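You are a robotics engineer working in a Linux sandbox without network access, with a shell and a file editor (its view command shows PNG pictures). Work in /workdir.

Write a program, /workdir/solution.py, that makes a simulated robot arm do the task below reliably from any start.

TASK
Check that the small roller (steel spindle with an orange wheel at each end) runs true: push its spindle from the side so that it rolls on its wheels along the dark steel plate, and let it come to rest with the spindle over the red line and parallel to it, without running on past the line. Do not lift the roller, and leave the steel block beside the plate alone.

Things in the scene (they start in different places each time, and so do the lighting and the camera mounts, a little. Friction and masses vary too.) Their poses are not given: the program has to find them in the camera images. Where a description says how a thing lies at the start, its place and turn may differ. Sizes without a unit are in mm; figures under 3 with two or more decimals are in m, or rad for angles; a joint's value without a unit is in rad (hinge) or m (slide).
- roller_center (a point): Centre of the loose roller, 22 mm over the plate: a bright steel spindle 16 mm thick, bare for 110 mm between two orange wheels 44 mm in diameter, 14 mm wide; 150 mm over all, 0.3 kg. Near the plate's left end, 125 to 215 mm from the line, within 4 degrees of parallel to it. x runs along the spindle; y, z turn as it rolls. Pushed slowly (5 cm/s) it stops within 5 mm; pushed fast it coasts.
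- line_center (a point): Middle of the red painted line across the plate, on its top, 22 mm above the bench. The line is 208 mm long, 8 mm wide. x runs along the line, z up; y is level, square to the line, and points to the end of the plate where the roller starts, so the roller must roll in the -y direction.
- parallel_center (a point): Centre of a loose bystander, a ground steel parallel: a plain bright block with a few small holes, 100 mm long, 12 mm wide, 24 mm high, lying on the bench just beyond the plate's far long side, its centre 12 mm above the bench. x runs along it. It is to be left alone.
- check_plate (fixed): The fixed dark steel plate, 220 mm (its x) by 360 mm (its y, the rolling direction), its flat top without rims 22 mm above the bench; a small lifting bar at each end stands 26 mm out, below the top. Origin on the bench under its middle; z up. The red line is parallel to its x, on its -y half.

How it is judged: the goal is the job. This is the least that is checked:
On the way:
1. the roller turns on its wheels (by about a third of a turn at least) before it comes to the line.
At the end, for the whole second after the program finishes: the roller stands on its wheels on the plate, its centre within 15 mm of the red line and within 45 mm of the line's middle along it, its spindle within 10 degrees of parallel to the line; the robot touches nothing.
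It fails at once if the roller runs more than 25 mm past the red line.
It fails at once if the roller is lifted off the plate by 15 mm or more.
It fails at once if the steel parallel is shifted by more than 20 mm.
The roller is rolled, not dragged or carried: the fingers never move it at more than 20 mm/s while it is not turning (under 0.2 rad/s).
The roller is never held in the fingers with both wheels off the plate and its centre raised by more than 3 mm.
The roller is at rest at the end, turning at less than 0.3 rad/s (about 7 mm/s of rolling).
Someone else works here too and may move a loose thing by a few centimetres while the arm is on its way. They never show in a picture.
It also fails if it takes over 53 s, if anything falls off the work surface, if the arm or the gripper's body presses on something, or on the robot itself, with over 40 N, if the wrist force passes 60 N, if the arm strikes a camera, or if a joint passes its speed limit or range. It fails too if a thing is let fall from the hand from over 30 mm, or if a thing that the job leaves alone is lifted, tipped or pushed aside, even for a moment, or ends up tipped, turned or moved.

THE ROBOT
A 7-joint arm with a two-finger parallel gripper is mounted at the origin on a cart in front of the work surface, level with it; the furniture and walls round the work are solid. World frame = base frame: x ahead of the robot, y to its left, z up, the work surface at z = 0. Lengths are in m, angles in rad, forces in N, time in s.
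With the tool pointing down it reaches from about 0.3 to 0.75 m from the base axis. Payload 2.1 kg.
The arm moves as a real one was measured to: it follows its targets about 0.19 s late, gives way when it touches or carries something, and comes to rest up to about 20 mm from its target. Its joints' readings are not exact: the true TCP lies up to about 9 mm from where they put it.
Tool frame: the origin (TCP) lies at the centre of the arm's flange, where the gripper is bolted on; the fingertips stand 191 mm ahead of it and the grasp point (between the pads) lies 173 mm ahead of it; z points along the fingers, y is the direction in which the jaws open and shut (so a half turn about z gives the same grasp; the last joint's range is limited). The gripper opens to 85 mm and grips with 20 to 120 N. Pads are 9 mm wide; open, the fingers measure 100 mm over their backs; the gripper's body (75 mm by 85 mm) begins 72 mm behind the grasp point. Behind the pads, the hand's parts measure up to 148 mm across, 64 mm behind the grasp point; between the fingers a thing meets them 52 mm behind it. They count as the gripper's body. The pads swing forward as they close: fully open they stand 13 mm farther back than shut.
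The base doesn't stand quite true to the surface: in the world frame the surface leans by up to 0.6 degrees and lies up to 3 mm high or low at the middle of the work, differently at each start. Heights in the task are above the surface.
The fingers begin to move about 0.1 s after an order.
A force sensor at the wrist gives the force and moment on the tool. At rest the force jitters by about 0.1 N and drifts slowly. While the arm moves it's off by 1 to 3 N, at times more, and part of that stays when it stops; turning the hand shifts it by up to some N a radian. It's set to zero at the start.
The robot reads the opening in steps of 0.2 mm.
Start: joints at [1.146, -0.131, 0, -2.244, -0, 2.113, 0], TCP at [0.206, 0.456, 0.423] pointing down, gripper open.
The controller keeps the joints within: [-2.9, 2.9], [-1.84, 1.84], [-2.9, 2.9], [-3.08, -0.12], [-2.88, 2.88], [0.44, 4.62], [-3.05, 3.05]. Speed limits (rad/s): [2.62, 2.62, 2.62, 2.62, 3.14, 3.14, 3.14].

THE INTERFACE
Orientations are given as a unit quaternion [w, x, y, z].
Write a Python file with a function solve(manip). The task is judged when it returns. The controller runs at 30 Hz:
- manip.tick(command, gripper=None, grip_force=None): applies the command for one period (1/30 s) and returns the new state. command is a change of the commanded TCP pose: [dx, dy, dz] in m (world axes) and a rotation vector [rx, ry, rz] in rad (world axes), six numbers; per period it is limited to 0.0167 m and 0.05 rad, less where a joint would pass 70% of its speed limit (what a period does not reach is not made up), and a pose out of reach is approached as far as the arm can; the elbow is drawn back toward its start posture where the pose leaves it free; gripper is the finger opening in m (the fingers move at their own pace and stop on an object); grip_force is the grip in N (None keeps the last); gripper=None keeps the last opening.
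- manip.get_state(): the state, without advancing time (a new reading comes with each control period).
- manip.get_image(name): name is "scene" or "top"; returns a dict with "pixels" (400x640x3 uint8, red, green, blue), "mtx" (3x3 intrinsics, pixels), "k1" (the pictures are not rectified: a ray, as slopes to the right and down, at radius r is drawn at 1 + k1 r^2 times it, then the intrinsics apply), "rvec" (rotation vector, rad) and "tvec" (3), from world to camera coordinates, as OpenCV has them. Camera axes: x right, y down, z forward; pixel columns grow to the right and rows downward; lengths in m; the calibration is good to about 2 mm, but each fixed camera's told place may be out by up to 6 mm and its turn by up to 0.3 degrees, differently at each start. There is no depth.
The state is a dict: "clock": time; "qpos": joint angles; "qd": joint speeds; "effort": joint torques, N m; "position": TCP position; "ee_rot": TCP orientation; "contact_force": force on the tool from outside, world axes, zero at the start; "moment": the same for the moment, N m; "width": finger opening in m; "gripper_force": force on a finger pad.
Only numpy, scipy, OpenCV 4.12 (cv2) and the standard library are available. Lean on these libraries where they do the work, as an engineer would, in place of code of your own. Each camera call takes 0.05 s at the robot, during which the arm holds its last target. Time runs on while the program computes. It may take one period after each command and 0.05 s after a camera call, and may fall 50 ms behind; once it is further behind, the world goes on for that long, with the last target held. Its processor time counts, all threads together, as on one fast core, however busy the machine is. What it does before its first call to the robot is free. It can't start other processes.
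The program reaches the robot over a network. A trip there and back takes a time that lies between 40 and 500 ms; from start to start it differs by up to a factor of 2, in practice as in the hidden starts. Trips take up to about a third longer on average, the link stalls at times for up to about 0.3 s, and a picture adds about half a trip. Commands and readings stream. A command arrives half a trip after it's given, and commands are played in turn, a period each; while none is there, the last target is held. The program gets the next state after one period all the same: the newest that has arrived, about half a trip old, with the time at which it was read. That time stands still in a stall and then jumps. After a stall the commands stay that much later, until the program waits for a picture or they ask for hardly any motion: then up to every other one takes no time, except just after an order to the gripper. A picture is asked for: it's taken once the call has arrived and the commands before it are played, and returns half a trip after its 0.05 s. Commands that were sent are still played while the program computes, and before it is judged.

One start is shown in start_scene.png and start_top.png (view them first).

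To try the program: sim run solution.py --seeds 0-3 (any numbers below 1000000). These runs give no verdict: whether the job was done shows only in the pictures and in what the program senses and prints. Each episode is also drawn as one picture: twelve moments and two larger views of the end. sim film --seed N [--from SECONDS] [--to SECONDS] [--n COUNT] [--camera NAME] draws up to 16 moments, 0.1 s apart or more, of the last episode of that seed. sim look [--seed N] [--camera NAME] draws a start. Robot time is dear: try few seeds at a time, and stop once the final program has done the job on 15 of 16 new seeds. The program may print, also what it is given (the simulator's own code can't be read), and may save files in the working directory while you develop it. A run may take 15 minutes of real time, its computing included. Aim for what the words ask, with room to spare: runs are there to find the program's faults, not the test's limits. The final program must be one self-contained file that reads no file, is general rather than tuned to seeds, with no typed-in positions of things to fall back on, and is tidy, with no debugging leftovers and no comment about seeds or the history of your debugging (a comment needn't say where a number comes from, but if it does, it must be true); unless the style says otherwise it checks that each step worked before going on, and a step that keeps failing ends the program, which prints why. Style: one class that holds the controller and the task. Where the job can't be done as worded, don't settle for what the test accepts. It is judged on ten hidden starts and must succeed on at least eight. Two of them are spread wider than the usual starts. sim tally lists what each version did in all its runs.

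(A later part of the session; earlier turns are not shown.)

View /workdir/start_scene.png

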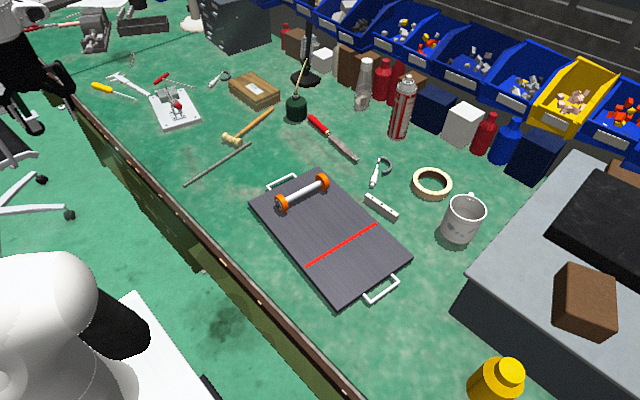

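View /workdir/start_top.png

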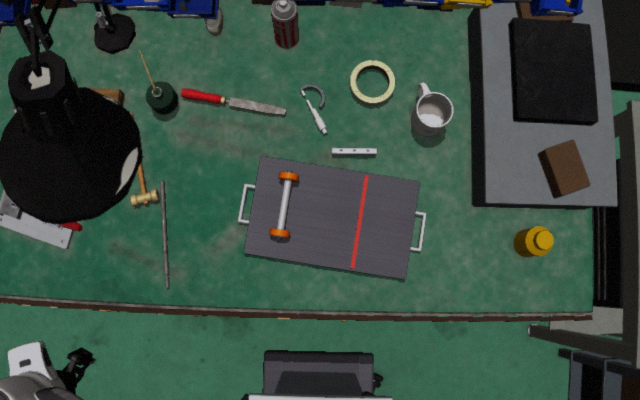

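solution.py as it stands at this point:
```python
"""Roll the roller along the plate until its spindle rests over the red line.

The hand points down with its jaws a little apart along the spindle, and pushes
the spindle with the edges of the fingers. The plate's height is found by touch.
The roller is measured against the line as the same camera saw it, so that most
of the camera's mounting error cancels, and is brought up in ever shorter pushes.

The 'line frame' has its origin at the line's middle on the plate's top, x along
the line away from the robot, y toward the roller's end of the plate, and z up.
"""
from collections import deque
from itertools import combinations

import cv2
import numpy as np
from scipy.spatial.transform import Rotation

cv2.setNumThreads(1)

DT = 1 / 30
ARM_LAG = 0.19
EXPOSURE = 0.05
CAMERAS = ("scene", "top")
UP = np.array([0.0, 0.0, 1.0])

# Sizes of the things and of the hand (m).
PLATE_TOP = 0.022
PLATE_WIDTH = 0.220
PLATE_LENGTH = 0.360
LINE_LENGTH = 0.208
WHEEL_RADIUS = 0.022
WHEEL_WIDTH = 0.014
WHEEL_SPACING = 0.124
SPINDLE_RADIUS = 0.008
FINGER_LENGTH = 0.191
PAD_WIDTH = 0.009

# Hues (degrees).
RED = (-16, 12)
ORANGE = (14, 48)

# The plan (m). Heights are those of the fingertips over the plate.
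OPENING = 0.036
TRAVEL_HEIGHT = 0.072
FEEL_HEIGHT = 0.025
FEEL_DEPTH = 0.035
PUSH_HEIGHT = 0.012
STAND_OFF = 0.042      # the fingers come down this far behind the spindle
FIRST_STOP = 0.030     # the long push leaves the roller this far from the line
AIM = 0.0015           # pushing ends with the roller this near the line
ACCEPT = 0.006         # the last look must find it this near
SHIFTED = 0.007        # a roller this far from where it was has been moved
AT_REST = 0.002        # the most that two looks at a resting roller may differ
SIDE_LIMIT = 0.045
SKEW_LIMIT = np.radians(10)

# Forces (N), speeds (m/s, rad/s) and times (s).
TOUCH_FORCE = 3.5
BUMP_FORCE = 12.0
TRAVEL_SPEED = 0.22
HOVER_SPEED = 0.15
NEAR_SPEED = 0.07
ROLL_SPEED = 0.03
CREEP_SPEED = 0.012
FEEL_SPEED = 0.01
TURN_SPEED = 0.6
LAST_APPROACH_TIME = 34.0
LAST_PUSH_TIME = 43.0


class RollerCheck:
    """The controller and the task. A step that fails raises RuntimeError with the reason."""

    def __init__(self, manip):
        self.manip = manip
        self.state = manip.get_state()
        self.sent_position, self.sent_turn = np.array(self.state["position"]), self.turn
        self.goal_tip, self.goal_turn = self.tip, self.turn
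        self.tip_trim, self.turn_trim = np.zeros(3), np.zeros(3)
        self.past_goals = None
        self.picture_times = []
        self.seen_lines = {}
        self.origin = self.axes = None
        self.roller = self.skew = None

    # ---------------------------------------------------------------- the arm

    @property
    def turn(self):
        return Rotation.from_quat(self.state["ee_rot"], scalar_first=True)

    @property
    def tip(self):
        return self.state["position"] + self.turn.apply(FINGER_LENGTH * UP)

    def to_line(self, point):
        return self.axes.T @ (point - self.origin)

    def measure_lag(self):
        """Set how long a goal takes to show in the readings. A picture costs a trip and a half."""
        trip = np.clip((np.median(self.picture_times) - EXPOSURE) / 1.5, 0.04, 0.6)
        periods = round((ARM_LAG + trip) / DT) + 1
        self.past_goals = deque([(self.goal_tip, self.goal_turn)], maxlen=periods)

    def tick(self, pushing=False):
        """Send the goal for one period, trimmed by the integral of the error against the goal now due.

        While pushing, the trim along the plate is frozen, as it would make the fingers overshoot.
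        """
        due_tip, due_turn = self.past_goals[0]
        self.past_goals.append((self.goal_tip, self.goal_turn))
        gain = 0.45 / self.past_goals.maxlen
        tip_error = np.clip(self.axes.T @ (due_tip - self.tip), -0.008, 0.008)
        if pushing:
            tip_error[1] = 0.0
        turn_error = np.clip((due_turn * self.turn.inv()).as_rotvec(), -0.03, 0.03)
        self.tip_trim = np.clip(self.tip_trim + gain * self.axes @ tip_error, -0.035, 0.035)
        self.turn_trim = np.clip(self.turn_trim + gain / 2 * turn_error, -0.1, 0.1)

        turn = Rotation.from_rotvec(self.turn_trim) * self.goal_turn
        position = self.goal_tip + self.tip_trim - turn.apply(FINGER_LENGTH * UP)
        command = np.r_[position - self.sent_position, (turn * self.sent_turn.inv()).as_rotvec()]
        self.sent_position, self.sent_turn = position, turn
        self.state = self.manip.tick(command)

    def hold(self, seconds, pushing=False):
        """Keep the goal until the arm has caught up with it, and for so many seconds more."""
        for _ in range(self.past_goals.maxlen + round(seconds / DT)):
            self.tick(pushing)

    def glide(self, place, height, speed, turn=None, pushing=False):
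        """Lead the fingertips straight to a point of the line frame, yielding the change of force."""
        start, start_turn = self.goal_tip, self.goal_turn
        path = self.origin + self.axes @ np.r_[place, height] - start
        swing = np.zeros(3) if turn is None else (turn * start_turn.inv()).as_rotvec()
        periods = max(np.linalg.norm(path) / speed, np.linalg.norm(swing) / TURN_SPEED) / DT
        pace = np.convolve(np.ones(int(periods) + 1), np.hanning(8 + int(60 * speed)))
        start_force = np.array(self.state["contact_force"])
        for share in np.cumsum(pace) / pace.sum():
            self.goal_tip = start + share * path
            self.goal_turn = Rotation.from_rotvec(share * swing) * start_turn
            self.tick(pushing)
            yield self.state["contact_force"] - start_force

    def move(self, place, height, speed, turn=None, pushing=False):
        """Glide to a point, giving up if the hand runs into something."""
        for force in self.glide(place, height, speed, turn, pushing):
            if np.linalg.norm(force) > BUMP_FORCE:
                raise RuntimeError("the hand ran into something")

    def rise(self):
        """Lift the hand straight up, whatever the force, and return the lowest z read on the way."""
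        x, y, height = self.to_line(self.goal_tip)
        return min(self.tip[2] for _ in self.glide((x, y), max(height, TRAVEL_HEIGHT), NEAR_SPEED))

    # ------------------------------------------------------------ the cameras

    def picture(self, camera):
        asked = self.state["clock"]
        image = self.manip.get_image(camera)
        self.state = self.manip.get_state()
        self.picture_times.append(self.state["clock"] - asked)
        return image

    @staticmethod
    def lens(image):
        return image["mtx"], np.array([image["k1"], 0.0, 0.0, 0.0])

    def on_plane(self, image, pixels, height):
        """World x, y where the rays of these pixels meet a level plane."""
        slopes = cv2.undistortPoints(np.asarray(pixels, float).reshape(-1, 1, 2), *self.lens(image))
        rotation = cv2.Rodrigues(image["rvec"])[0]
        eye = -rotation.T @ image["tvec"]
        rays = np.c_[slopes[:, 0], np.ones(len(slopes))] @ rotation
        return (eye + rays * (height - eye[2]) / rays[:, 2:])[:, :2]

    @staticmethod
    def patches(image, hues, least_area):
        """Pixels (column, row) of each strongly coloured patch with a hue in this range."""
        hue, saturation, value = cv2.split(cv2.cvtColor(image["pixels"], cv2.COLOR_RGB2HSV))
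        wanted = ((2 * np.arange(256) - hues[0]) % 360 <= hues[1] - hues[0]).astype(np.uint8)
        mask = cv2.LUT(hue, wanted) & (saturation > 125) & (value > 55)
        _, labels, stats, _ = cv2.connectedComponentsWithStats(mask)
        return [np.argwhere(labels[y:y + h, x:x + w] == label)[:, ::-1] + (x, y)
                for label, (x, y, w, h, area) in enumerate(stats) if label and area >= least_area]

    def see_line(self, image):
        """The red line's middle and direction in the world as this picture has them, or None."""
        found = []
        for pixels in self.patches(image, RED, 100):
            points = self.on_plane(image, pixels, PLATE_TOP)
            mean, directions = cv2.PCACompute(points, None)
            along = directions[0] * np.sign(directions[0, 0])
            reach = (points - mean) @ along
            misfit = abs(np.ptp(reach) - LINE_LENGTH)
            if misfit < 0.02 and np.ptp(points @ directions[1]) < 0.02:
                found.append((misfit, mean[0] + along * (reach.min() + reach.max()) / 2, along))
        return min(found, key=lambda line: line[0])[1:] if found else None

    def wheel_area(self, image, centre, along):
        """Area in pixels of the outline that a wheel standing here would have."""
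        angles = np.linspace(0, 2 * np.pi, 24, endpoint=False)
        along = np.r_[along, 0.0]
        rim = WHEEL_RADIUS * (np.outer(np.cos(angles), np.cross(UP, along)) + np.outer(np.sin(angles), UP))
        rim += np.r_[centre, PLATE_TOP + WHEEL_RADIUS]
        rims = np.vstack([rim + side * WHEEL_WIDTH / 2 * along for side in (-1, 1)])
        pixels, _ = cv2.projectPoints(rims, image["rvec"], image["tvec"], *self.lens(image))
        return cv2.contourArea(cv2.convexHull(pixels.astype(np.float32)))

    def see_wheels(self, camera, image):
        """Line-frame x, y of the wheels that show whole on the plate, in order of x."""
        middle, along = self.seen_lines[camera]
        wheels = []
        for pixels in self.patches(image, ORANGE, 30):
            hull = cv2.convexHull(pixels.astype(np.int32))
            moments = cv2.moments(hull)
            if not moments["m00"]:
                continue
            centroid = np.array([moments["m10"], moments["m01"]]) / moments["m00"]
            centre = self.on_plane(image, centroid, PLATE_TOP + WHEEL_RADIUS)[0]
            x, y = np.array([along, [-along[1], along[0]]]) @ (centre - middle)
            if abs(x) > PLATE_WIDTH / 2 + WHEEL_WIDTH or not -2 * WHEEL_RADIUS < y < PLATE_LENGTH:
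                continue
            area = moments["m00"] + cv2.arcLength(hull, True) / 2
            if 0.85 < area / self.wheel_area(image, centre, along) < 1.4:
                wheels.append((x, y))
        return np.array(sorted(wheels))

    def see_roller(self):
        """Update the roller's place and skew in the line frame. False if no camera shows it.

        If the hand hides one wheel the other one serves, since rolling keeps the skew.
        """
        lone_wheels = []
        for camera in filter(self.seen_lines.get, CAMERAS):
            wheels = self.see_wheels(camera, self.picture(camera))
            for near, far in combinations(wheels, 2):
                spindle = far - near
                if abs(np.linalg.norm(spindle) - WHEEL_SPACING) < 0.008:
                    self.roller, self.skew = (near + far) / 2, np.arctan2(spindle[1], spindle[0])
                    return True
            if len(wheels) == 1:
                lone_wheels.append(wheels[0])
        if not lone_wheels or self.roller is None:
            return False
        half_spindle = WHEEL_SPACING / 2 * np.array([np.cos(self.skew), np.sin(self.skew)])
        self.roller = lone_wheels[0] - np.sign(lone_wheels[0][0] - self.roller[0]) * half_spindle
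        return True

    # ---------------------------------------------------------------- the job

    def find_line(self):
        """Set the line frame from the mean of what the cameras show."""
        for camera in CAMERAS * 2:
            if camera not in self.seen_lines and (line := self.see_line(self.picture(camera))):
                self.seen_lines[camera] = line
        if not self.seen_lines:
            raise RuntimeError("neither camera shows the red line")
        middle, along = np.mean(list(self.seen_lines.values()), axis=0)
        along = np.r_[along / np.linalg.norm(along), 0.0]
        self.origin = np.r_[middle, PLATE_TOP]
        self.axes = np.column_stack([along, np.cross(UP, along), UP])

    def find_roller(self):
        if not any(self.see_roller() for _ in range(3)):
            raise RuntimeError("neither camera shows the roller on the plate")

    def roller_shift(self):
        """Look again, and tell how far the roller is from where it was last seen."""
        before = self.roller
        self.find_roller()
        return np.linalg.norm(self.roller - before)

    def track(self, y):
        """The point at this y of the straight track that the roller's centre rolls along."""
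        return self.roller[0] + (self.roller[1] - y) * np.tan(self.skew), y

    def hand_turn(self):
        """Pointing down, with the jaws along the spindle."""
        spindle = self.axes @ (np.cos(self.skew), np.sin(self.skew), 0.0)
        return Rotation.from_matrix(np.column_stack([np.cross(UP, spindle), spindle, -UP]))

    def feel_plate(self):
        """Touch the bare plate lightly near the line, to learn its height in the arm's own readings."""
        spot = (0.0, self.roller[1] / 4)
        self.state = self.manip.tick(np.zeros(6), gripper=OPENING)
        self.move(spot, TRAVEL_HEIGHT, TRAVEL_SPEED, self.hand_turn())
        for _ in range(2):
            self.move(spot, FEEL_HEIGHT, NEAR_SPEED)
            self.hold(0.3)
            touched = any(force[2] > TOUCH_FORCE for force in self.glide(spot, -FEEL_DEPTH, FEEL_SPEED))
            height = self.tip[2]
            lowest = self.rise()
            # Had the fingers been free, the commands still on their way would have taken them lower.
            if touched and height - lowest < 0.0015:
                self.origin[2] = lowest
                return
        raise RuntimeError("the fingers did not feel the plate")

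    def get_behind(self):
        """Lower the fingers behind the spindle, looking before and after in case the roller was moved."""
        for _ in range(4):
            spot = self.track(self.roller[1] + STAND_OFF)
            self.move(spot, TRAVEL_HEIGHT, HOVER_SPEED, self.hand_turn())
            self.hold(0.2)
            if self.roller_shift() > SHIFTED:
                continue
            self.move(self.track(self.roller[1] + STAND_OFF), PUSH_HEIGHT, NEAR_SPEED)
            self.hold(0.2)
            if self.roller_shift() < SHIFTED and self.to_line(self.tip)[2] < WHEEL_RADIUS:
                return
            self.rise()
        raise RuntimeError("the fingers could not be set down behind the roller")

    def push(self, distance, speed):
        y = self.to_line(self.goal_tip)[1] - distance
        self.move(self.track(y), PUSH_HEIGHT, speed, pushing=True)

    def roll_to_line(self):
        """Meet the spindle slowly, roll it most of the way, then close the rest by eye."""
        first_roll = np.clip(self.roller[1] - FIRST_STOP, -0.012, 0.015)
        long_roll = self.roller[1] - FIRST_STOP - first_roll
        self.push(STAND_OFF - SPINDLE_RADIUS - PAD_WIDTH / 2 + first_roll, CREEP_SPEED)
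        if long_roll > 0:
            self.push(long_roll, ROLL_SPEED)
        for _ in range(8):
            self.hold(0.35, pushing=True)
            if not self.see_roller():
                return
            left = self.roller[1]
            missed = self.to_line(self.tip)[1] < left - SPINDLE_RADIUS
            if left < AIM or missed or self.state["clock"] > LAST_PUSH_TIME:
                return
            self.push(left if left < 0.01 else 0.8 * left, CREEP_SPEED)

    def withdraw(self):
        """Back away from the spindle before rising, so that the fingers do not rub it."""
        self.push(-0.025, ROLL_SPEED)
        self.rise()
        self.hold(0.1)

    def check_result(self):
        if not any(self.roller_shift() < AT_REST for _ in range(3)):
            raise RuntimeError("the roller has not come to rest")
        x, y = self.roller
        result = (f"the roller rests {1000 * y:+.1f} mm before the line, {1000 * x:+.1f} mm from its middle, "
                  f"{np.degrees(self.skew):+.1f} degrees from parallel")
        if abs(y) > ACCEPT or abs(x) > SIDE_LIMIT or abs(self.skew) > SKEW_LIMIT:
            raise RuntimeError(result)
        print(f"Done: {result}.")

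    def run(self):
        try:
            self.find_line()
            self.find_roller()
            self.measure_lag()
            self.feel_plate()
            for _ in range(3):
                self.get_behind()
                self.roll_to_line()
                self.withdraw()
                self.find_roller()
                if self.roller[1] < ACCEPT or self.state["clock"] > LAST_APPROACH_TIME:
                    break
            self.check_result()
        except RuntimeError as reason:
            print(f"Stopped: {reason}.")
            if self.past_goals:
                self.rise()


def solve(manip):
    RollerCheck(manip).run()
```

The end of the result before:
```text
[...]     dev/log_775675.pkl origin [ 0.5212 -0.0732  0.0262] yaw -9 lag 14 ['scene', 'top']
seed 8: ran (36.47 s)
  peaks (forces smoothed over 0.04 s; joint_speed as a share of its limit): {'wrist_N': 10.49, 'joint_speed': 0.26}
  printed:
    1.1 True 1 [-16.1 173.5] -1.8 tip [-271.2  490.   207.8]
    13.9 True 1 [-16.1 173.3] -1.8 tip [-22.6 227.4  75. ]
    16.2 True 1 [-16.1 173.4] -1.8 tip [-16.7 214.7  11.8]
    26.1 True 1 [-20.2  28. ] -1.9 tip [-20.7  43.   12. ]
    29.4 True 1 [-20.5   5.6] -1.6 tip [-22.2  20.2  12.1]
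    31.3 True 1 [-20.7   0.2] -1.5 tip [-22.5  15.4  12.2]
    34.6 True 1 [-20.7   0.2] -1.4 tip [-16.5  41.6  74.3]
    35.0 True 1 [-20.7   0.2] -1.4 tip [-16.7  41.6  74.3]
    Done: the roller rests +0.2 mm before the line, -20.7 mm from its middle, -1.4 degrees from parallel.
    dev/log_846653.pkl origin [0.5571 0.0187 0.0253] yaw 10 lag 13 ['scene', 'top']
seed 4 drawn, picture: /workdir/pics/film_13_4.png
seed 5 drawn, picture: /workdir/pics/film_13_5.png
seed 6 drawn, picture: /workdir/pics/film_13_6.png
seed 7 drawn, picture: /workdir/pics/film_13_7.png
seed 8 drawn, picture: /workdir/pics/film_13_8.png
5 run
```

```bash
cd /workdir; cat > dev/light.py <<'E'
import sys;sys.path.insert(0,'.')
import pickle,glob,numpy as np,cv2
from solution import *
D=[pickle.load(open(f,'rb')) for f in sorted(glob.glob('dev/log_*.pkl'))]
r=RollerCheck.__new__(RollerCheck)
for g,off in [((1,1,1),0),((.45,.45,.45),0),((.65,.65,.65),0),((1.3,1.3,1.3),0),((1.6,1.6,1.6),0),((1.15,1,.8),0),((.85,1,1.2),0),((.9,1.1,.9),0),((1,1,1),30)]:
    nl=ok=n=0;worst=0
    for d in D:
        r.seen_lines=d['lines']
        for k,(c,t,i) in enumerate(d['I']):
            j=dict(i,pixels=np.clip(i['pixels']*np.array(g,float)+off,0,255).astype(np.uint8))
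            if k<2: nl+=r.see_line(j) is not None
            if c=='scene':
                a,b=r.see_wheels(c,i),r.see_wheels(c,j);n+=1
                if len(b)==2==len(a): ok+=1;worst=max(worst,abs(a.mean(0)-b.mean(0)).max())
    print(g,off,'lines',nl,'/',2*len(D),'rollers',ok,'/',n,'worst mm %.1f'%(worst*1e3))
E
python3 dev/light.py
cat > dev/ends.py <<'E'
import sys,pickle,glob,os,numpy as np,cv2
ims=[]
for f in sorted(glob.glob('dev/log_*.pkl'),key=os.path.getmtime)[-int(sys.argv[1]):]:
    S=[i for c,t,i in pickle.load(open(f,'rb'))['I'] if c=='scene']
    ims+=[cv2.resize(i['pixels'][130:350,190:480],None,fx=1.4,fy=1.4) for i in (S[0],S[-1])]
while len(ims)%4: ims.append(ims[0]*0)
cv2.imwrite('dev/a.png',np.vstack([np.hstack(ims[i:i+4]) for i in range(0,len(ims),4)])[...,::-1])
E
python3 dev/ends.py 8
```

View /workdir/dev/a.png

```text
(1, 1, 1) 0 lines 18 / 18 rollers 81 / 81 worst mm 0.0
(0.45, 0.45, 0.45) 0 lines 18 / 18 rollers 69 / 81 worst mm 1.7
(0.65, 0.65, 0.65) 0 lines 18 / 18 rollers 81 / 81 worst mm 0.5
(1.3, 1.3, 1.3) 0 lines 18 / 18 rollers 66 / 81 worst mm 1.3
(1.6, 1.6, 1.6) 0 lines 18 / 18 rollers 35 / 81 worst mm 2.4
(1.15, 1, 0.8) 0 lines 18 / 18 rollers 77 / 81 worst mm 0.9
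(0.85, 1, 1.2) 0 lines 18 / 18 rollers 75 / 81 worst mm 0.8
(0.9, 1.1, 0.9) 0 lines 18 / 18 rollers 74 / 81 worst mm 2.1
(1, 1, 1) 30 lines 18 / 18 rollers 80 / 81 worst mm 0.7
```

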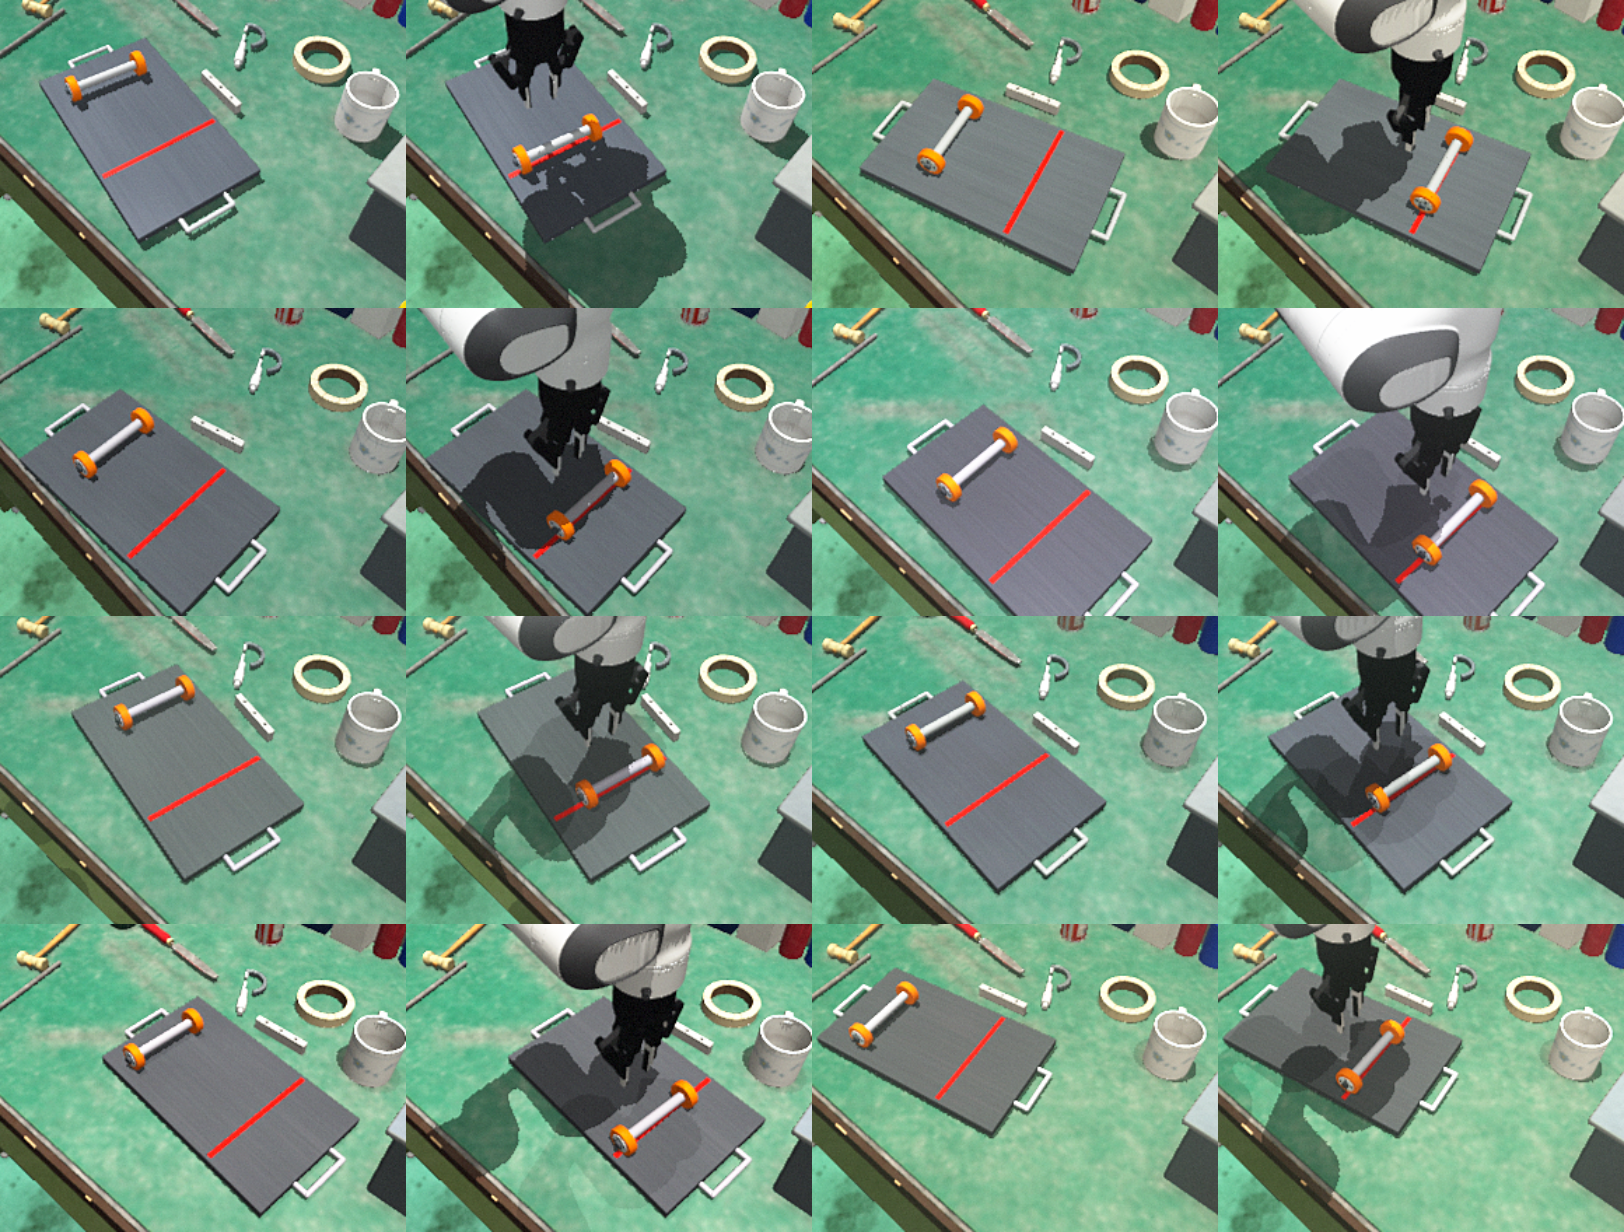

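```bash
cd /workdir; sed -i 's/ORANGE = (14, 48)/ORANGE = (14, 62)      # overexposed, orange turns yellow/; s/(value > 55)/(value > 35)/' solution.py; python3 dev/light.py
cat > dev/ratio.py <<'E'
import pickle,glob,numpy as np
s=open('solution.py').read().replace("            if 0.85 <","            Q.append((x,y,area / self.wheel_area(image, centre, along)))\n            if 0.85 <")
Q=[];exec(s)
r=RollerCheck.__new__(RollerCheck)
for f in sorted(glob.glob('dev/log_*.pkl')):
    d=pickle.load(open(f,'rb'));r.seen_lines=d['lines'];o=[]
    for c,t,i in d['I']:
        if c=='scene': Q.clear();r.see_wheels(c,i);o.append('/'.join('%.2f'%q[2] for q in sorted(Q)))
    print(f,*o)
E
python3 dev/ratio.py
```

```text
(1, 1, 1) 0 lines 18 / 18 rollers 81 / 81 worst mm 0.0
(0.45, 0.45, 0.45) 0 lines 18 / 18 rollers 81 / 81 worst mm 0.5
(0.65, 0.65, 0.65) 0 lines 18 / 18 rollers 81 / 81 worst mm 0.4
(1.3, 1.3, 1.3) 0 lines 18 / 18 rollers 81 / 81 worst mm 0.4
(1.6, 1.6, 1.6) 0 lines 18 / 18 rollers 81 / 81 worst mm 0.7
(1.15, 1, 0.8) 0 lines 18 / 18 rollers 77 / 81 worst mm 0.9
(0.85, 1, 1.2) 0 lines 18 / 18 rollers 80 / 81 worst mm 0.6
(0.9, 1.1, 0.9) 0 lines 18 / 18 rollers 81 / 81 worst mm 0.6
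(1, 1, 1) 30 lines 18 / 18 rollers 81 / 81 worst mm 0.7
dev/log_288747.pkl 0.97/1.01 0.94/1.01 0.92/1.01 0.98/1.00 0.99/1.00 1.00/1.00 0.99/0.98 1.00/0.98 0.96/1.00
dev/log_746279.pkl 1.01/0.98 1.01/0.97 1.02/0.97 1.01/0.98 0.99/0.98 1.00/0.96 1.00/0.98 1.00/0.98 0.99/0.98
dev/log_772455.pkl 0.99/1.03 1.01/1.03 1.06/1.03 1.08/1.03 1.04/1.04 1.04/1.02 1.04/1.00 1.02/1.01 1.04/1.01
dev/log_775675.pkl 0.94/0.99 0.98/0.99 1.02/1.00 1.02/1.00 1.01/0.99 0.97/0.97 1.01/0.98 1.01/0.97 1.01/0.97
dev/log_846653.pkl 1.02/1.01 1.02/1.01 1.02/1.00 1.02/1.01 1.04/1.00 1.03/1.00 1.03/1.01 1.03/1.01/0.47 1.03/1.01/0.44
dev/log_873527.pkl 1.00/0.99 1.00/0.99 1.03/0.99 1.03/1.01 0.98/1.02 1.00/1.00 1.04/1.00 1.06/0.99 1.06/0.99
dev/log_887129.pkl 1.03/1.01 1.03/1.01 1.03/1.00 1.02/1.01 1.04/0.95 1.02/0.91 1.03/0.90 1.02/1.00 1.02/1.00
dev/log_902530.pkl 0.99/0.95 0.98/0.94 0.98/0.94 0.99/0.94 0.92/0.96 0.92/0.97 0.93/0.95 0.93/0.94 0.93/0.94
dev/log_934512.pkl 1.01/1.01 1.01/1.00 1.01/1.01 1.01/1.01 0.98/0.99 1.01/0.98 1.01/1.00 0.99/1.01 1.01/0.99
```

```bash
cd /workdir; python3 - <<'E'
s=open('solution.py').read()
s=s.replace("if 0.85 < area","if 0.78 < area")
a=s.index("            if len(wheels) == 1:");b=s.index("    # ---------------------------------------------------------------- the job")
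s=s[:a]+'''            lone_wheels.extend(wheels)
        if self.roller is None:
            return False
        half_spindle = WHEEL_SPACING / 2 * np.array([np.cos(self.skew), np.sin(self.skew)])
        for x, y in (wheel + side * half_spindle for wheel in lone_wheels for side in (-1, 1)):
            if abs(x - self.track(y)[0]) < LARGEST_SHIFT and y < self.roller[1] + LARGEST_SHIFT:
                self.roller = np.array([x, y])
                return True
        return False

'''+s[b:]
s=s.replace("AT_REST =","LARGEST_SHIFT = 0.055  # a lone orange patch farther off than this is no wheel\nAT_REST =")
s=s.replace('''                continue
            self.move(self.track(self.roller[1] + STAND_OFF), PUSH''','''                continue
            if abs(self.track(0.0)[0]) + WHEEL_SPACING / 2 > PLATE_WIDTH / 2 + WHEEL_WIDTH / 4:
                raise RuntimeError("as it lies, the roller would run off the side of the plate")
            self.move(self.track(self.roller[1] + STAND_OFF), PUSH''')
open('solution.py','w').write(s)
E
python3 dev/light.py
cat > dev/fault.py <<'E'

_sw=RollerCheck.see_wheels
def sw(self,c,i):
    w=_sw(self,c,i)
    if self.roller is None: return w+[0.015,-0.03]      # as if moved after the first look
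    if len(w) and w[0][1]<0.06:
        self.n=getattr(self,'n',0)+1
        if self.n==1 and self.origin[1]<-0.06: return w[:0]   # wholly hidden once
        return w[:1]                                     # far wheel hidden
    return w
RollerCheck.see_wheels=sw
E
cat solution.py dev/fault.py dev/wrap.py > faulty.py; sim run faulty.py --seeds 1-2
```

```text
(1, 1, 1) 0 lines 18 / 18 rollers 81 / 81 worst mm 0.0
(0.45, 0.45, 0.45) 0 lines 18 / 18 rollers 81 / 81 worst mm 0.5
(0.65, 0.65, 0.65) 0 lines 18 / 18 rollers 81 / 81 worst mm 0.4
(1.3, 1.3, 1.3) 0 lines 18 / 18 rollers 81 / 81 worst mm 0.4
(1.6, 1.6, 1.6) 0 lines 18 / 18 rollers 81 / 81 worst mm 0.7
(1.15, 1, 0.8) 0 lines 18 / 18 rollers 77 / 81 worst mm 0.9
(0.85, 1, 1.2) 0 lines 18 / 18 rollers 81 / 81 worst mm 0.9
(0.9, 1.1, 0.9) 0 lines 18 / 18 rollers 81 / 81 worst mm 0.6
(1, 1, 1) 30 lines 18 / 18 rollers 81 / 81 worst mm 0.7
seed 1: ran (49.18 s, 0.06 s of it while the program computed)
  peaks (forces smoothed over 0.04 s; joint_speed as a share of its limit): {'wrist_N': 9.72, 'joint_speed': 0.28}
  printed:
    0.7 True 1 [ 17.3 118.8] 0.1 tip [-180.   633.7  207.8]
    13.0 True 1 [  2.4 148.9] 0.1 tip [ 16.4 165.1  72.8]
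    14.6 True 1 [  2.3 148.8] 0.1 tip [ -1.3 191.9  73.4]
    16.8 True 1 [  2.3 148.8] 0.1 tip [ -1.9 191.   10.3]
    25.7 False 2 [  2.3 148.8] 0.1 tip [ 2.6 42.4 11.6]
    29.2 True 2 [ 2.8 34. ] 0.1 tip [ 1.9 69.5 75.7]
    30.9 True 2 [ 2.8 33.9] 0.1 tip [ 1.3 78.5 73.3]
    33.2 True 2 [ 2.8 33.9] 0.1 tip [-0.6 78.4 11.7]
    37.5 True 2 [ 3.1 34.4] 0.1 tip [ 3.4 48.1 11.7]
    41.6 True 2 [ 3.1 10.6] 0.1 tip [ 2.8 18.4 11.9]
    43.8 True 2 [3.1 1.2] 0.1 tip [ 2.9  9.  11.8]
    47.2 True 2 [2.9 0.7] 0.1 tip [ 2.1 32.6 73.2]
    47.7 True 2 [3.  0.7] 0.1 tip [ 2.1 32.6 73.2]
    Done: the roller rests +0.7 mm before the line, +3.0 mm from its middle, +0.1 degrees from parallel.
    dev/log_887129.pkl origin [ 0.5482 -0.1079  0.0257] yaw 15 lag 11 ['scene', 'top']
seed 2: ran (37.08 s, 0.06 s of it while the program computed)
  peaks (forces smoothed over 0.04 s; joint_speed as a share of its limit): {'wrist_N': 10.7, 'joint_speed': 0.21}
  printed:
    0.8 True 1 [  7.5 139.5] -2.4 tip [-404.4  397.5  207.8]
    12.7 True 1 [ -7.4 169.5] -2.1 tip [ 11.4 189.6  70.7]
    14.3 True 1 [ -7.6 169.3] -2.5 tip [ -3.6 212.9  70.2]
    16.4 True 1 [ -8. 169.] -2.5 tip [ -5.8 211.   10.7]
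    26.1 True 2 [-13.5  31.4] -2.5 tip [-14.   44.3  12. ]
    29.8 True 2 [-14.7   5.8] -2.5 tip [-14.3  18.9  12. ]
    31.7 True 2 [-15.2  -0.2] -2.5 tip [-14.6  12.9  11.8]
    35.2 True 2 [-15.2  -0.2] -2.5 tip [-12.7  39.   76.1]
    35.6 True 2 [-15.2  -0.3] -2.5 tip [-12.7  39.   76.1]
    Done: the roller rests -0.3 mm before the line, -15.2 mm from its middle, -2.5 degrees from parallel.
    dev/log_902530.pkl origin [ 0.5016 -0.0289  0.0244] yaw -14 lag 11 ['scene', 'top']
seed 1 drawn, picture: /workdir/pics/film_15_1.png
seed 2 drawn, picture: /workdir/pics/film_15_2.png
2 run
```

```bash
cd /workdir; sed -n '38,70p;205,400p' solution.py; sim run solution.py --seeds 100-107
```

```text
# Hues (degrees).
RED = (-16, 12)
ORANGE = (14, 62)      # overexposed, orange turns yellow

# The plan (m). Heights are those of the fingertips over the plate.
OPENING = 0.036
TRAVEL_HEIGHT = 0.072
FEEL_HEIGHT = 0.025
FEEL_DEPTH = 0.035
PUSH_HEIGHT = 0.012
STAND_OFF = 0.042      # the fingers come down this far behind the spindle
FIRST_STOP = 0.030     # the long push leaves the roller this far from the line
AIM = 0.0015           # pushing ends with the roller this near the line
ACCEPT = 0.006         # the last look must find it this near
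SHIFTED = 0.007        # a roller this far from where it was has been moved
LARGEST_SHIFT = 0.055  # a lone orange patch farther off than this is no wheel
AT_REST = 0.002        # the most that two looks at a resting roller may differ
SIDE_LIMIT = 0.045
SKEW_LIMIT = np.radians(10)

# Forces (N), speeds (m/s, rad/s) and times (s).
TOUCH_FORCE = 3.5
BUMP_FORCE = 12.0
TRAVEL_SPEED = 0.22
HOVER_SPEED = 0.15
NEAR_SPEED = 0.07
ROLL_SPEED = 0.03
CREEP_SPEED = 0.012
FEEL_SPEED = 0.01
TURN_SPEED = 0.6
LAST_APPROACH_TIME = 34.0
LAST_PUSH_TIME = 43.0

        rim = WHEEL_RADIUS * (np.outer(np.cos(angles), np.cross(UP, along)) + np.outer(np.sin(angles), UP))
        rim += np.r_[centre, PLATE_TOP + WHEEL_RADIUS]
        rims = np.vstack([rim + side * WHEEL_WIDTH / 2 * along for side in (-1, 1)])
        pixels, _ = cv2.projectPoints(rims, image["rvec"], image["tvec"], *self.lens(image))
        return cv2.contourArea(cv2.convexHull(pixels.astype(np.float32)))

    def see_wheels(self, camera, image):
        """Line-frame x, y of the wheels that show whole on the plate, in order of x."""
        middle, along = self.seen_lines[camera]
        wheels = []
        for pixels in self.patches(image, ORANGE, 30):
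            hull = cv2.convexHull(pixels.astype(np.int32))
            moments = cv2.moments(hull)
            if not moments["m00"]:
                continue
            centroid = np.array([moments["m10"], moments["m01"]]) / moments["m00"]
            centre = self.on_plane(image, centroid, PLATE_TOP + WHEEL_RADIUS)[0]
            x, y = np.array([along, [-along[1], along[0]]]) @ (centre - middle)
            if abs(x) > PLATE_WIDTH / 2 + WHEEL_WIDTH or not -2 * WHEEL_RADIUS < y < PLATE_LENGTH:
                continue
            area = moments["m00"] + cv2.arcLength(hull, True) / 2
            if 0.78 < area / self.wheel_area(image, centre, along) < 1.4:
                wheels.append((x, y))
        return np.array(sorted(wheels))

    def see_roller(self):
        """Update the roller's place and skew in the line frame. False if no camera shows it.

        If the hand hides one wheel the other one serves, since rolling keeps the skew.
        """
        lone_wheels = []
        for camera in filter(self.seen_lines.get, CAMERAS):
            wheels = self.see_wheels(camera, self.picture(camera))
            for near, far in combinations(wheels, 2):
                spindle = far - near
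                if abs(np.linalg.norm(spindle) - WHEEL_SPACING) < 0.008:
                    self.roller, self.skew = (near + far) / 2, np.arctan2(spindle[1], spindle[0])
                    return True
            lone_wheels.extend(wheels)
        if self.roller is None:
            return False
        half_spindle = WHEEL_SPACING / 2 * np.array([np.cos(self.skew), np.sin(self.skew)])
        for x, y in (wheel + side * half_spindle for wheel in lone_wheels for side in (-1, 1)):
            if abs(x - self.track(y)[0]) < LARGEST_SHIFT and y < self.roller[1] + LARGEST_SHIFT:
                self.roller = np.array([x, y])
                return True
        return False

    # ---------------------------------------------------------------- the job

    def find_line(self):
        """Set the line frame from the mean of what the cameras show."""
        for camera in CAMERAS * 2:
            if camera not in self.seen_lines and (line := self.see_line(self.picture(camera))):
                self.seen_lines[camera] = line
        if not self.seen_lines:
            raise RuntimeError("neither camera shows the red line")
        middle, along = np.mean(list(self.seen_lines.values()), axis=0)
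        along = np.r_[along / np.linalg.norm(along), 0.0]
        self.origin = np.r_[middle, PLATE_TOP]
        self.axes = np.column_stack([along, np.cross(UP, along), UP])

    def find_roller(self):
        if not any(self.see_roller() for _ in range(3)):
            raise RuntimeError("neither camera shows the roller on the plate")

    def roller_shift(self):
        """Look again, and tell how far the roller is from where it was last seen."""
        before = self.roller
        self.find_roller()
        return np.linalg.norm(self.roller - before)

    def track(self, y):
        """The point at this y of the straight track that the roller's centre rolls along."""
        return self.roller[0] + (self.roller[1] - y) * np.tan(self.skew), y

    def hand_turn(self):
        """Pointing down, with the jaws along the spindle."""
        spindle = self.axes @ (np.cos(self.skew), np.sin(self.skew), 0.0)
        return Rotation.from_matrix(np.column_stack([np.cross(UP, spindle), spindle, -UP]))

    def feel_plate(self):
        """Touch the bare plate lightly near the line, to learn its height in the arm's own readings."""
        spot = (0.0, self.roller[1] / 4)
        self.state = self.manip.tick(np.zeros(6), gripper=OPENING)
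        self.move(spot, TRAVEL_HEIGHT, TRAVEL_SPEED, self.hand_turn())
        for _ in range(2):
            self.move(spot, FEEL_HEIGHT, NEAR_SPEED)
            self.hold(0.3)
            touched = any(force[2] > TOUCH_FORCE for force in self.glide(spot, -FEEL_DEPTH, FEEL_SPEED))
            height = self.tip[2]
            lowest = self.rise()
            # Had the fingers been free, the commands still on their way would have taken them lower.
            if touched and height - lowest < 0.0015:
                self.origin[2] = lowest
                return
        raise RuntimeError("the fingers did not feel the plate")

    def get_behind(self):
        """Lower the fingers behind the spindle, looking before and after in case the roller was moved."""
        for _ in range(4):
            spot = self.track(self.roller[1] + STAND_OFF)
            self.move(spot, TRAVEL_HEIGHT, HOVER_SPEED, self.hand_turn())
            self.hold(0.2)
            if self.roller_shift() > SHIFTED:
                continue
            if abs(self.track(0.0)[0]) + WHEEL_SPACING / 2 > PLATE_WIDTH / 2 + WHEEL_WIDTH / 4:
                raise RuntimeError("as it lies, the roller would run off the side of the plate")
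            self.move(self.track(self.roller[1] + STAND_OFF), PUSH_HEIGHT, NEAR_SPEED)
            self.hold(0.2)
            if self.roller_shift() < SHIFTED and self.to_line(self.tip)[2] < WHEEL_RADIUS:
                return
            self.rise()
        raise RuntimeError("the fingers could not be set down behind the roller")

    def push(self, distance, speed):
        y = self.to_line(self.goal_tip)[1] - distance
        self.move(self.track(y), PUSH_HEIGHT, speed, pushing=True)

    def roll_to_line(self):
        """Meet the spindle slowly, roll it most of the way, then close the rest by eye."""
        first_roll = np.clip(self.roller[1] - FIRST_STOP, -0.012, 0.015)
        long_roll = self.roller[1] - FIRST_STOP - first_roll
        self.push(STAND_OFF - SPINDLE_RADIUS - PAD_WIDTH / 2 + first_roll, CREEP_SPEED)
        if long_roll > 0:
            self.push(long_roll, ROLL_SPEED)
        for _ in range(8):
            self.hold(0.35, pushing=True)
            if not self.see_roller():
                return
            left = self.roller[1]
            missed = self.to_line(self.tip)[1] < left - SPINDLE_RADIUS
            if left < AIM or missed or self.state["clock"] > LAST_PUSH_TIME:
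                return
            self.push(left if left < 0.01 else 0.8 * left, CREEP_SPEED)

    def withdraw(self):
        """Back away from the spindle before rising, so that the fingers do not rub it."""
        self.push(-0.025, ROLL_SPEED)
        self.rise()
        self.hold(0.1)

    def check_result(self):
        if not any(self.roller_shift() < AT_REST for _ in range(3)):
            raise RuntimeError("the roller has not come to rest")
        x, y = self.roller
        result = (f"the roller rests {1000 * y:+.1f} mm before the line, {1000 * x:+.1f} mm from its middle, "
                  f"{np.degrees(self.skew):+.1f} degrees from parallel")
        if abs(y) > ACCEPT or abs(x) > SIDE_LIMIT or abs(self.skew) > SKEW_LIMIT:
            raise RuntimeError(result)
        print(f"Done: {result}.")

    def run(self):
        try:
            self.find_line()
            self.find_roller()
            self.measure_lag()
            self.feel_plate()
            for _ in range(3):
                self.get_behind()
                self.roll_to_line()
                self.withdraw()
                self.find_roller()
                if self.roller[1] < ACCEPT or self.state["clock"] > LAST_APPROACH_TIME:
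                    break
            self.check_result()
        except RuntimeError as reason:
            print(f"Stopped: {reason}.")
            if self.past_goals:
                self.rise()


def solve(manip):
    RollerCheck(manip).run()
seed 100: ran (35.93 s)
  peaks (forces smoothed over 0.04 s; joint_speed as a share of its limit): {'wrist_N': 11.25, 'joint_speed': 0.22}
  printed:
    Done: the roller rests -0.6 mm before the line, +4.2 mm from its middle, -1.2 degrees from parallel.
seed 101: ran (35.48 s)
  peaks (forces smoothed over 0.04 s; joint_speed as a share of its limit): {'wrist_N': 10.2, 'joint_speed': 0.25}
  printed:
    Done: the roller rests -0.6 mm before the line, +22.1 mm from its middle, +1.1 degrees from parallel.
seed 102: ran (35.35 s)
  peaks (forces smoothed over 0.04 s; joint_speed as a share of its limit): {'wrist_N': 11.7, 'joint_speed': 0.23}
  printed:
    Done: the roller rests -0.2 mm before the line, +17.1 mm from its middle, -0.9 degrees from parallel.
seed 103: ran (37.59 s)
  peaks (forces smoothed over 0.04 s; joint_speed as a share of its limit): {'wrist_N': 12.46, 'joint_speed': 0.29}
  printed:
    Done: the roller rests +1.7 mm before the line, +13.1 mm from its middle, +1.7 degrees from parallel.
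seed 104: ran (34.51 s)
  peaks (forces smoothed over 0.04 s; joint_speed as a share of its limit): {'wrist_N': 10.09, 'joint_speed': 0.23}
  printed:
    Done: the roller rests -0.4 mm before the line, +6.6 mm from its middle, +0.0 degrees from parallel.
seed 105: ran (34.68 s)
  peaks (forces smoothed over 0.04 s; joint_speed as a share of its limit): {'wrist_N': 9.13, 'joint_speed': 0.23}
  printed:
    Done: the roller rests +0.2 mm before the line, +10.0 mm from its middle, +1.7 degrees from parallel.
seed 106: ran (34.53 s)
  peaks (forces smoothed over 0.04 s; joint_speed as a share of its limit): {'wrist_N': 9.17, 'joint_speed': 0.25}
  printed:
    Done: the roller rests -0.3 mm before the line, -15.2 mm from its middle, -2.9 degrees from parallel.
seed 107: ran (36.03 s)
  peaks (forces smoothed over 0.04 s; joint_speed as a share of its limit): {'wrist_N': 14.26, 'joint_speed': 0.3}
  printed:
    Done: the roller rests +1.0 mm before the line, -19.6 mm from its middle, -1.8 degrees from parallel.
seed 100 drawn, picture: /workdir/pics/film_23_100.png
seed 101 drawn, picture: /workdir/pics/film_23_101.png
seed 102 drawn, picture: /workdir/pics/film_23_102.png
seed 103 drawn, picture: /workdir/pics/film_23_103.png
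seed 104 drawn, picture: /workdir/pics/film_23_104.png
seed 105 drawn, picture: /workdir/pics/film_23_105.png
seed 106 drawn, picture: /workdir/pics/film_23_106.png
seed 107 drawn, picture: /workdir/pics/film_23_107.png
8 run
```

```bash
cd /workdir; sim run solution.py --seeds 108-115 | grep -v drawn; sim tally; python3 - <<'E'
import cv2,glob,numpy as np
ims=[]
for s in range(100,116):
    i=cv2.imread(glob.glob(f'pics/film_*_{s}.png')[0])[790:1110,740:1120].copy();cv2.putText(i,str(s),(5,310),0,.7,(0,255,255),2);ims.append(i)
cv2.imwrite('dev/a.png',np.vstack([np.hstack(ims[i:i+4]) for i in range(0,16,4)]))
E
```

View /workdir/dev/a.png

```text
seed 108: ran (36.02 s)
  peaks (forces smoothed over 0.04 s; joint_speed as a share of its limit): {'wrist_N': 9.18, 'joint_speed': 0.25}
  printed:
    Done: the roller rests +0.1 mm before the line, -1.7 mm from its middle, +0.4 degrees from parallel.
seed 109: ran (37.63 s)
  peaks (forces smoothed over 0.04 s; joint_speed as a share of its limit): {'wrist_N': 10.8, 'joint_speed': 0.23}
  printed:
    Done: the roller rests +0.4 mm before the line, +3.1 mm from its middle, +0.5 degrees from parallel.
seed 110: ran (33.4 s)
  peaks (forces smoothed over 0.04 s; joint_speed as a share of its limit): {'wrist_N': 10.25, 'joint_speed': 0.25}
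  printed:
    Done: the roller rests +0.5 mm before the line, -20.6 mm from its middle, -1.4 degrees from parallel.
seed 111: ran (36.39 s)
  peaks (forces smoothed over 0.04 s; joint_speed as a share of its limit): {'wrist_N': 11.99, 'joint_speed': 0.27}
  printed:
    Done: the roller rests +0.6 mm before the line, -5.3 mm from its middle, +1.7 degrees from parallel.
seed 112: ran (37.29 s)
  peaks (forces smoothed over 0.04 s; joint_speed as a share of its limit): {'wrist_N': 10.67, 'joint_speed': 0.23}
  printed:
    Done: the roller rests -0.1 mm before the line, +0.1 mm from its middle, +2.3 degrees from parallel.
seed 113: ran (34.38 s)
  peaks (forces smoothed over 0.04 s; joint_speed as a share of its limit): {'wrist_N': 9.3, 'joint_speed': 0.27}
  printed:
    Done: the roller rests -0.1 mm before the line, -15.6 mm from its middle, +0.8 degrees from parallel.
seed 114: ran (36.79 s)
  peaks (forces smoothed over 0.04 s; joint_speed as a share of its limit): {'wrist_N': 11.11, 'joint_speed': 0.27}
  printed:
    Done: the roller rests +0.2 mm before the line, +7.3 mm from its middle, -3.3 degrees from parallel.
seed 115: ran (35.78 s)
  peaks (forces smoothed over 0.04 s; joint_speed as a share of its limit): {'wrist_N': 8.97, 'joint_speed': 0.26}
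  printed:
    Done: the roller rests -0.0 mm before the line, -17.4 mm from its middle, -2.4 degrees from parallel.
8 run
version 1, probe.py: 4 runs, on seeds 0-3; peak wrist force 0 N, highest fall 0 mm, largest shift of a thing to be left alone 0 mm
version 2, logged.py: 1 runs, on seeds 0; peak wrist force 8 N, highest fall 0 mm, largest shift of a thing to be left alone 0 mm
version 3, logged.py: 3 runs, on seeds 1-3; peak wrist force 16 N, highest fall 0 mm, largest shift of a thing to be left alone 0 mm
version 4, logged.py: 5 runs, on seeds 4-8; peak wrist force 10 N, highest fall 0 mm, largest shift of a thing to be left alone 0 mm
version 5, faulty.py: 2 runs, on seeds 1-2; peak wrist force 11 N, highest fall 0 mm, largest shift of a thing to be left alone 0 mm
version 6, solution.py as it stands: 16 runs, on seeds 100-115; peak wrist force 14 N, highest fall 0 mm, largest shift of a thing to be left alone 0 mm
```

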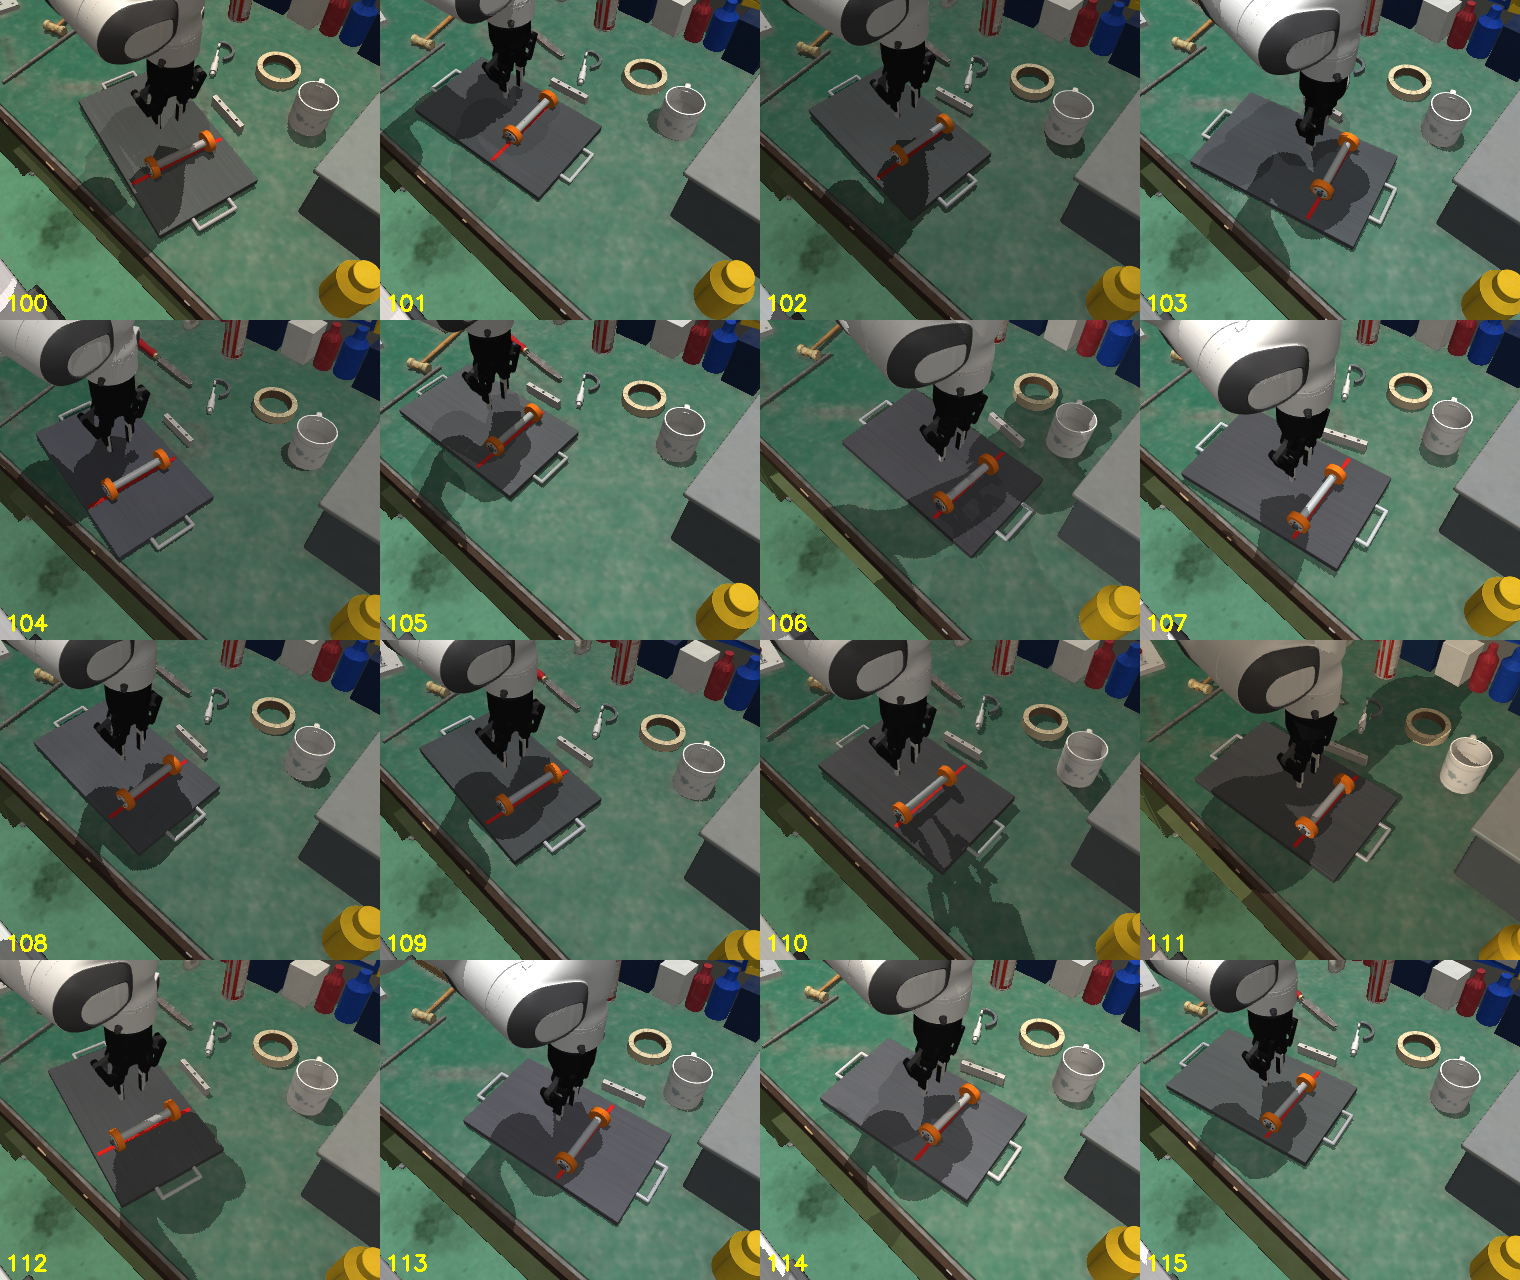

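```bash
cd /workdir; mv probe.py logged.py faulty.py dev/; rm -rf __pycache__; python3 -B - <<'E'
import pickle,cv2,numpy as np
from solution import *
r=RollerCheck.__new__(RollerCheck);rows=[]
for f in ('887129','846653'):
    d=pickle.load(open(f'dev/log_{f}.pkl','rb'));r.seen_lines=d['lines'];m,a=d['lines']['scene'];o=[];last=9
    for c,t,i in d['I']:
        if c!='scene':continue
        x,y=r.see_wheels(c,i)[0]
        if abs(y-last)<.004:continue
        last=y;p=np.r_[m+a*x+np.array([-a[1],a[0]])*y,.044]
        u=cv2.projectPoints(p[None],i['rvec'],i['tvec'],*r.lens(i))[0].ravel()
        k=cv2.resize(cv2.getRectSubPix(i['pixels'],(30,30),tuple(map(float,u))),None,fx=10,fy=10,interpolation=cv2.INTER_CUBIC);cv2.putText(k,'%.0f mm'%(y*1e3),(5,20),0,.7,(255,255,0),2);o.append(k)
    rows.append(np.hstack(o[:4]))
cv2.imwrite('dev/a.png',np.vstack(rows)[...,::-1])
E
```

View /workdir/dev/a.png

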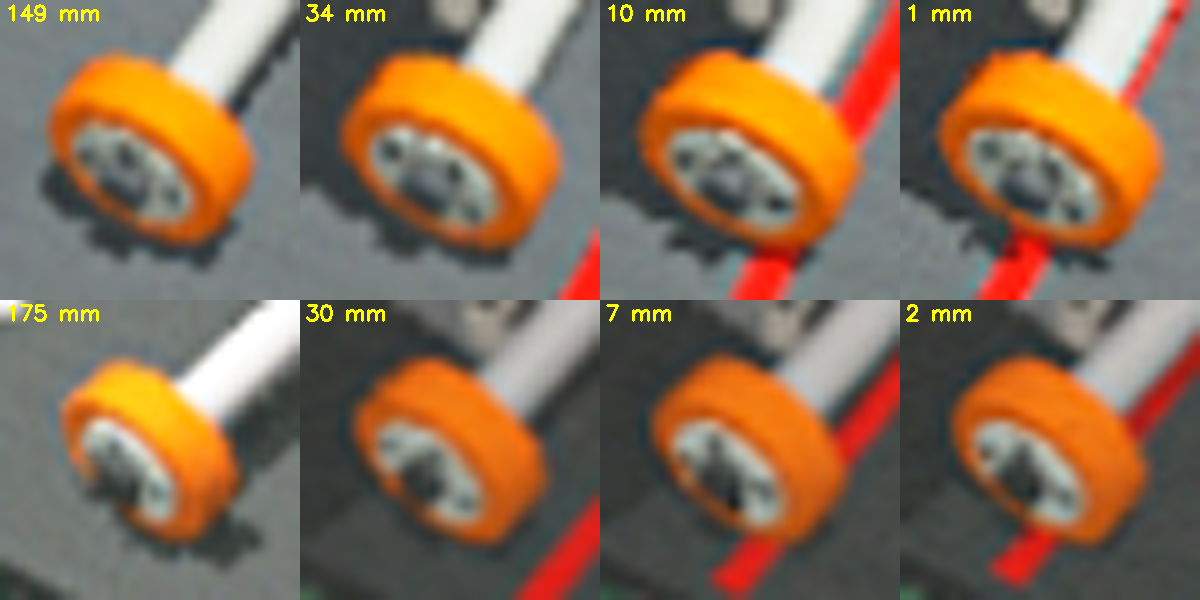

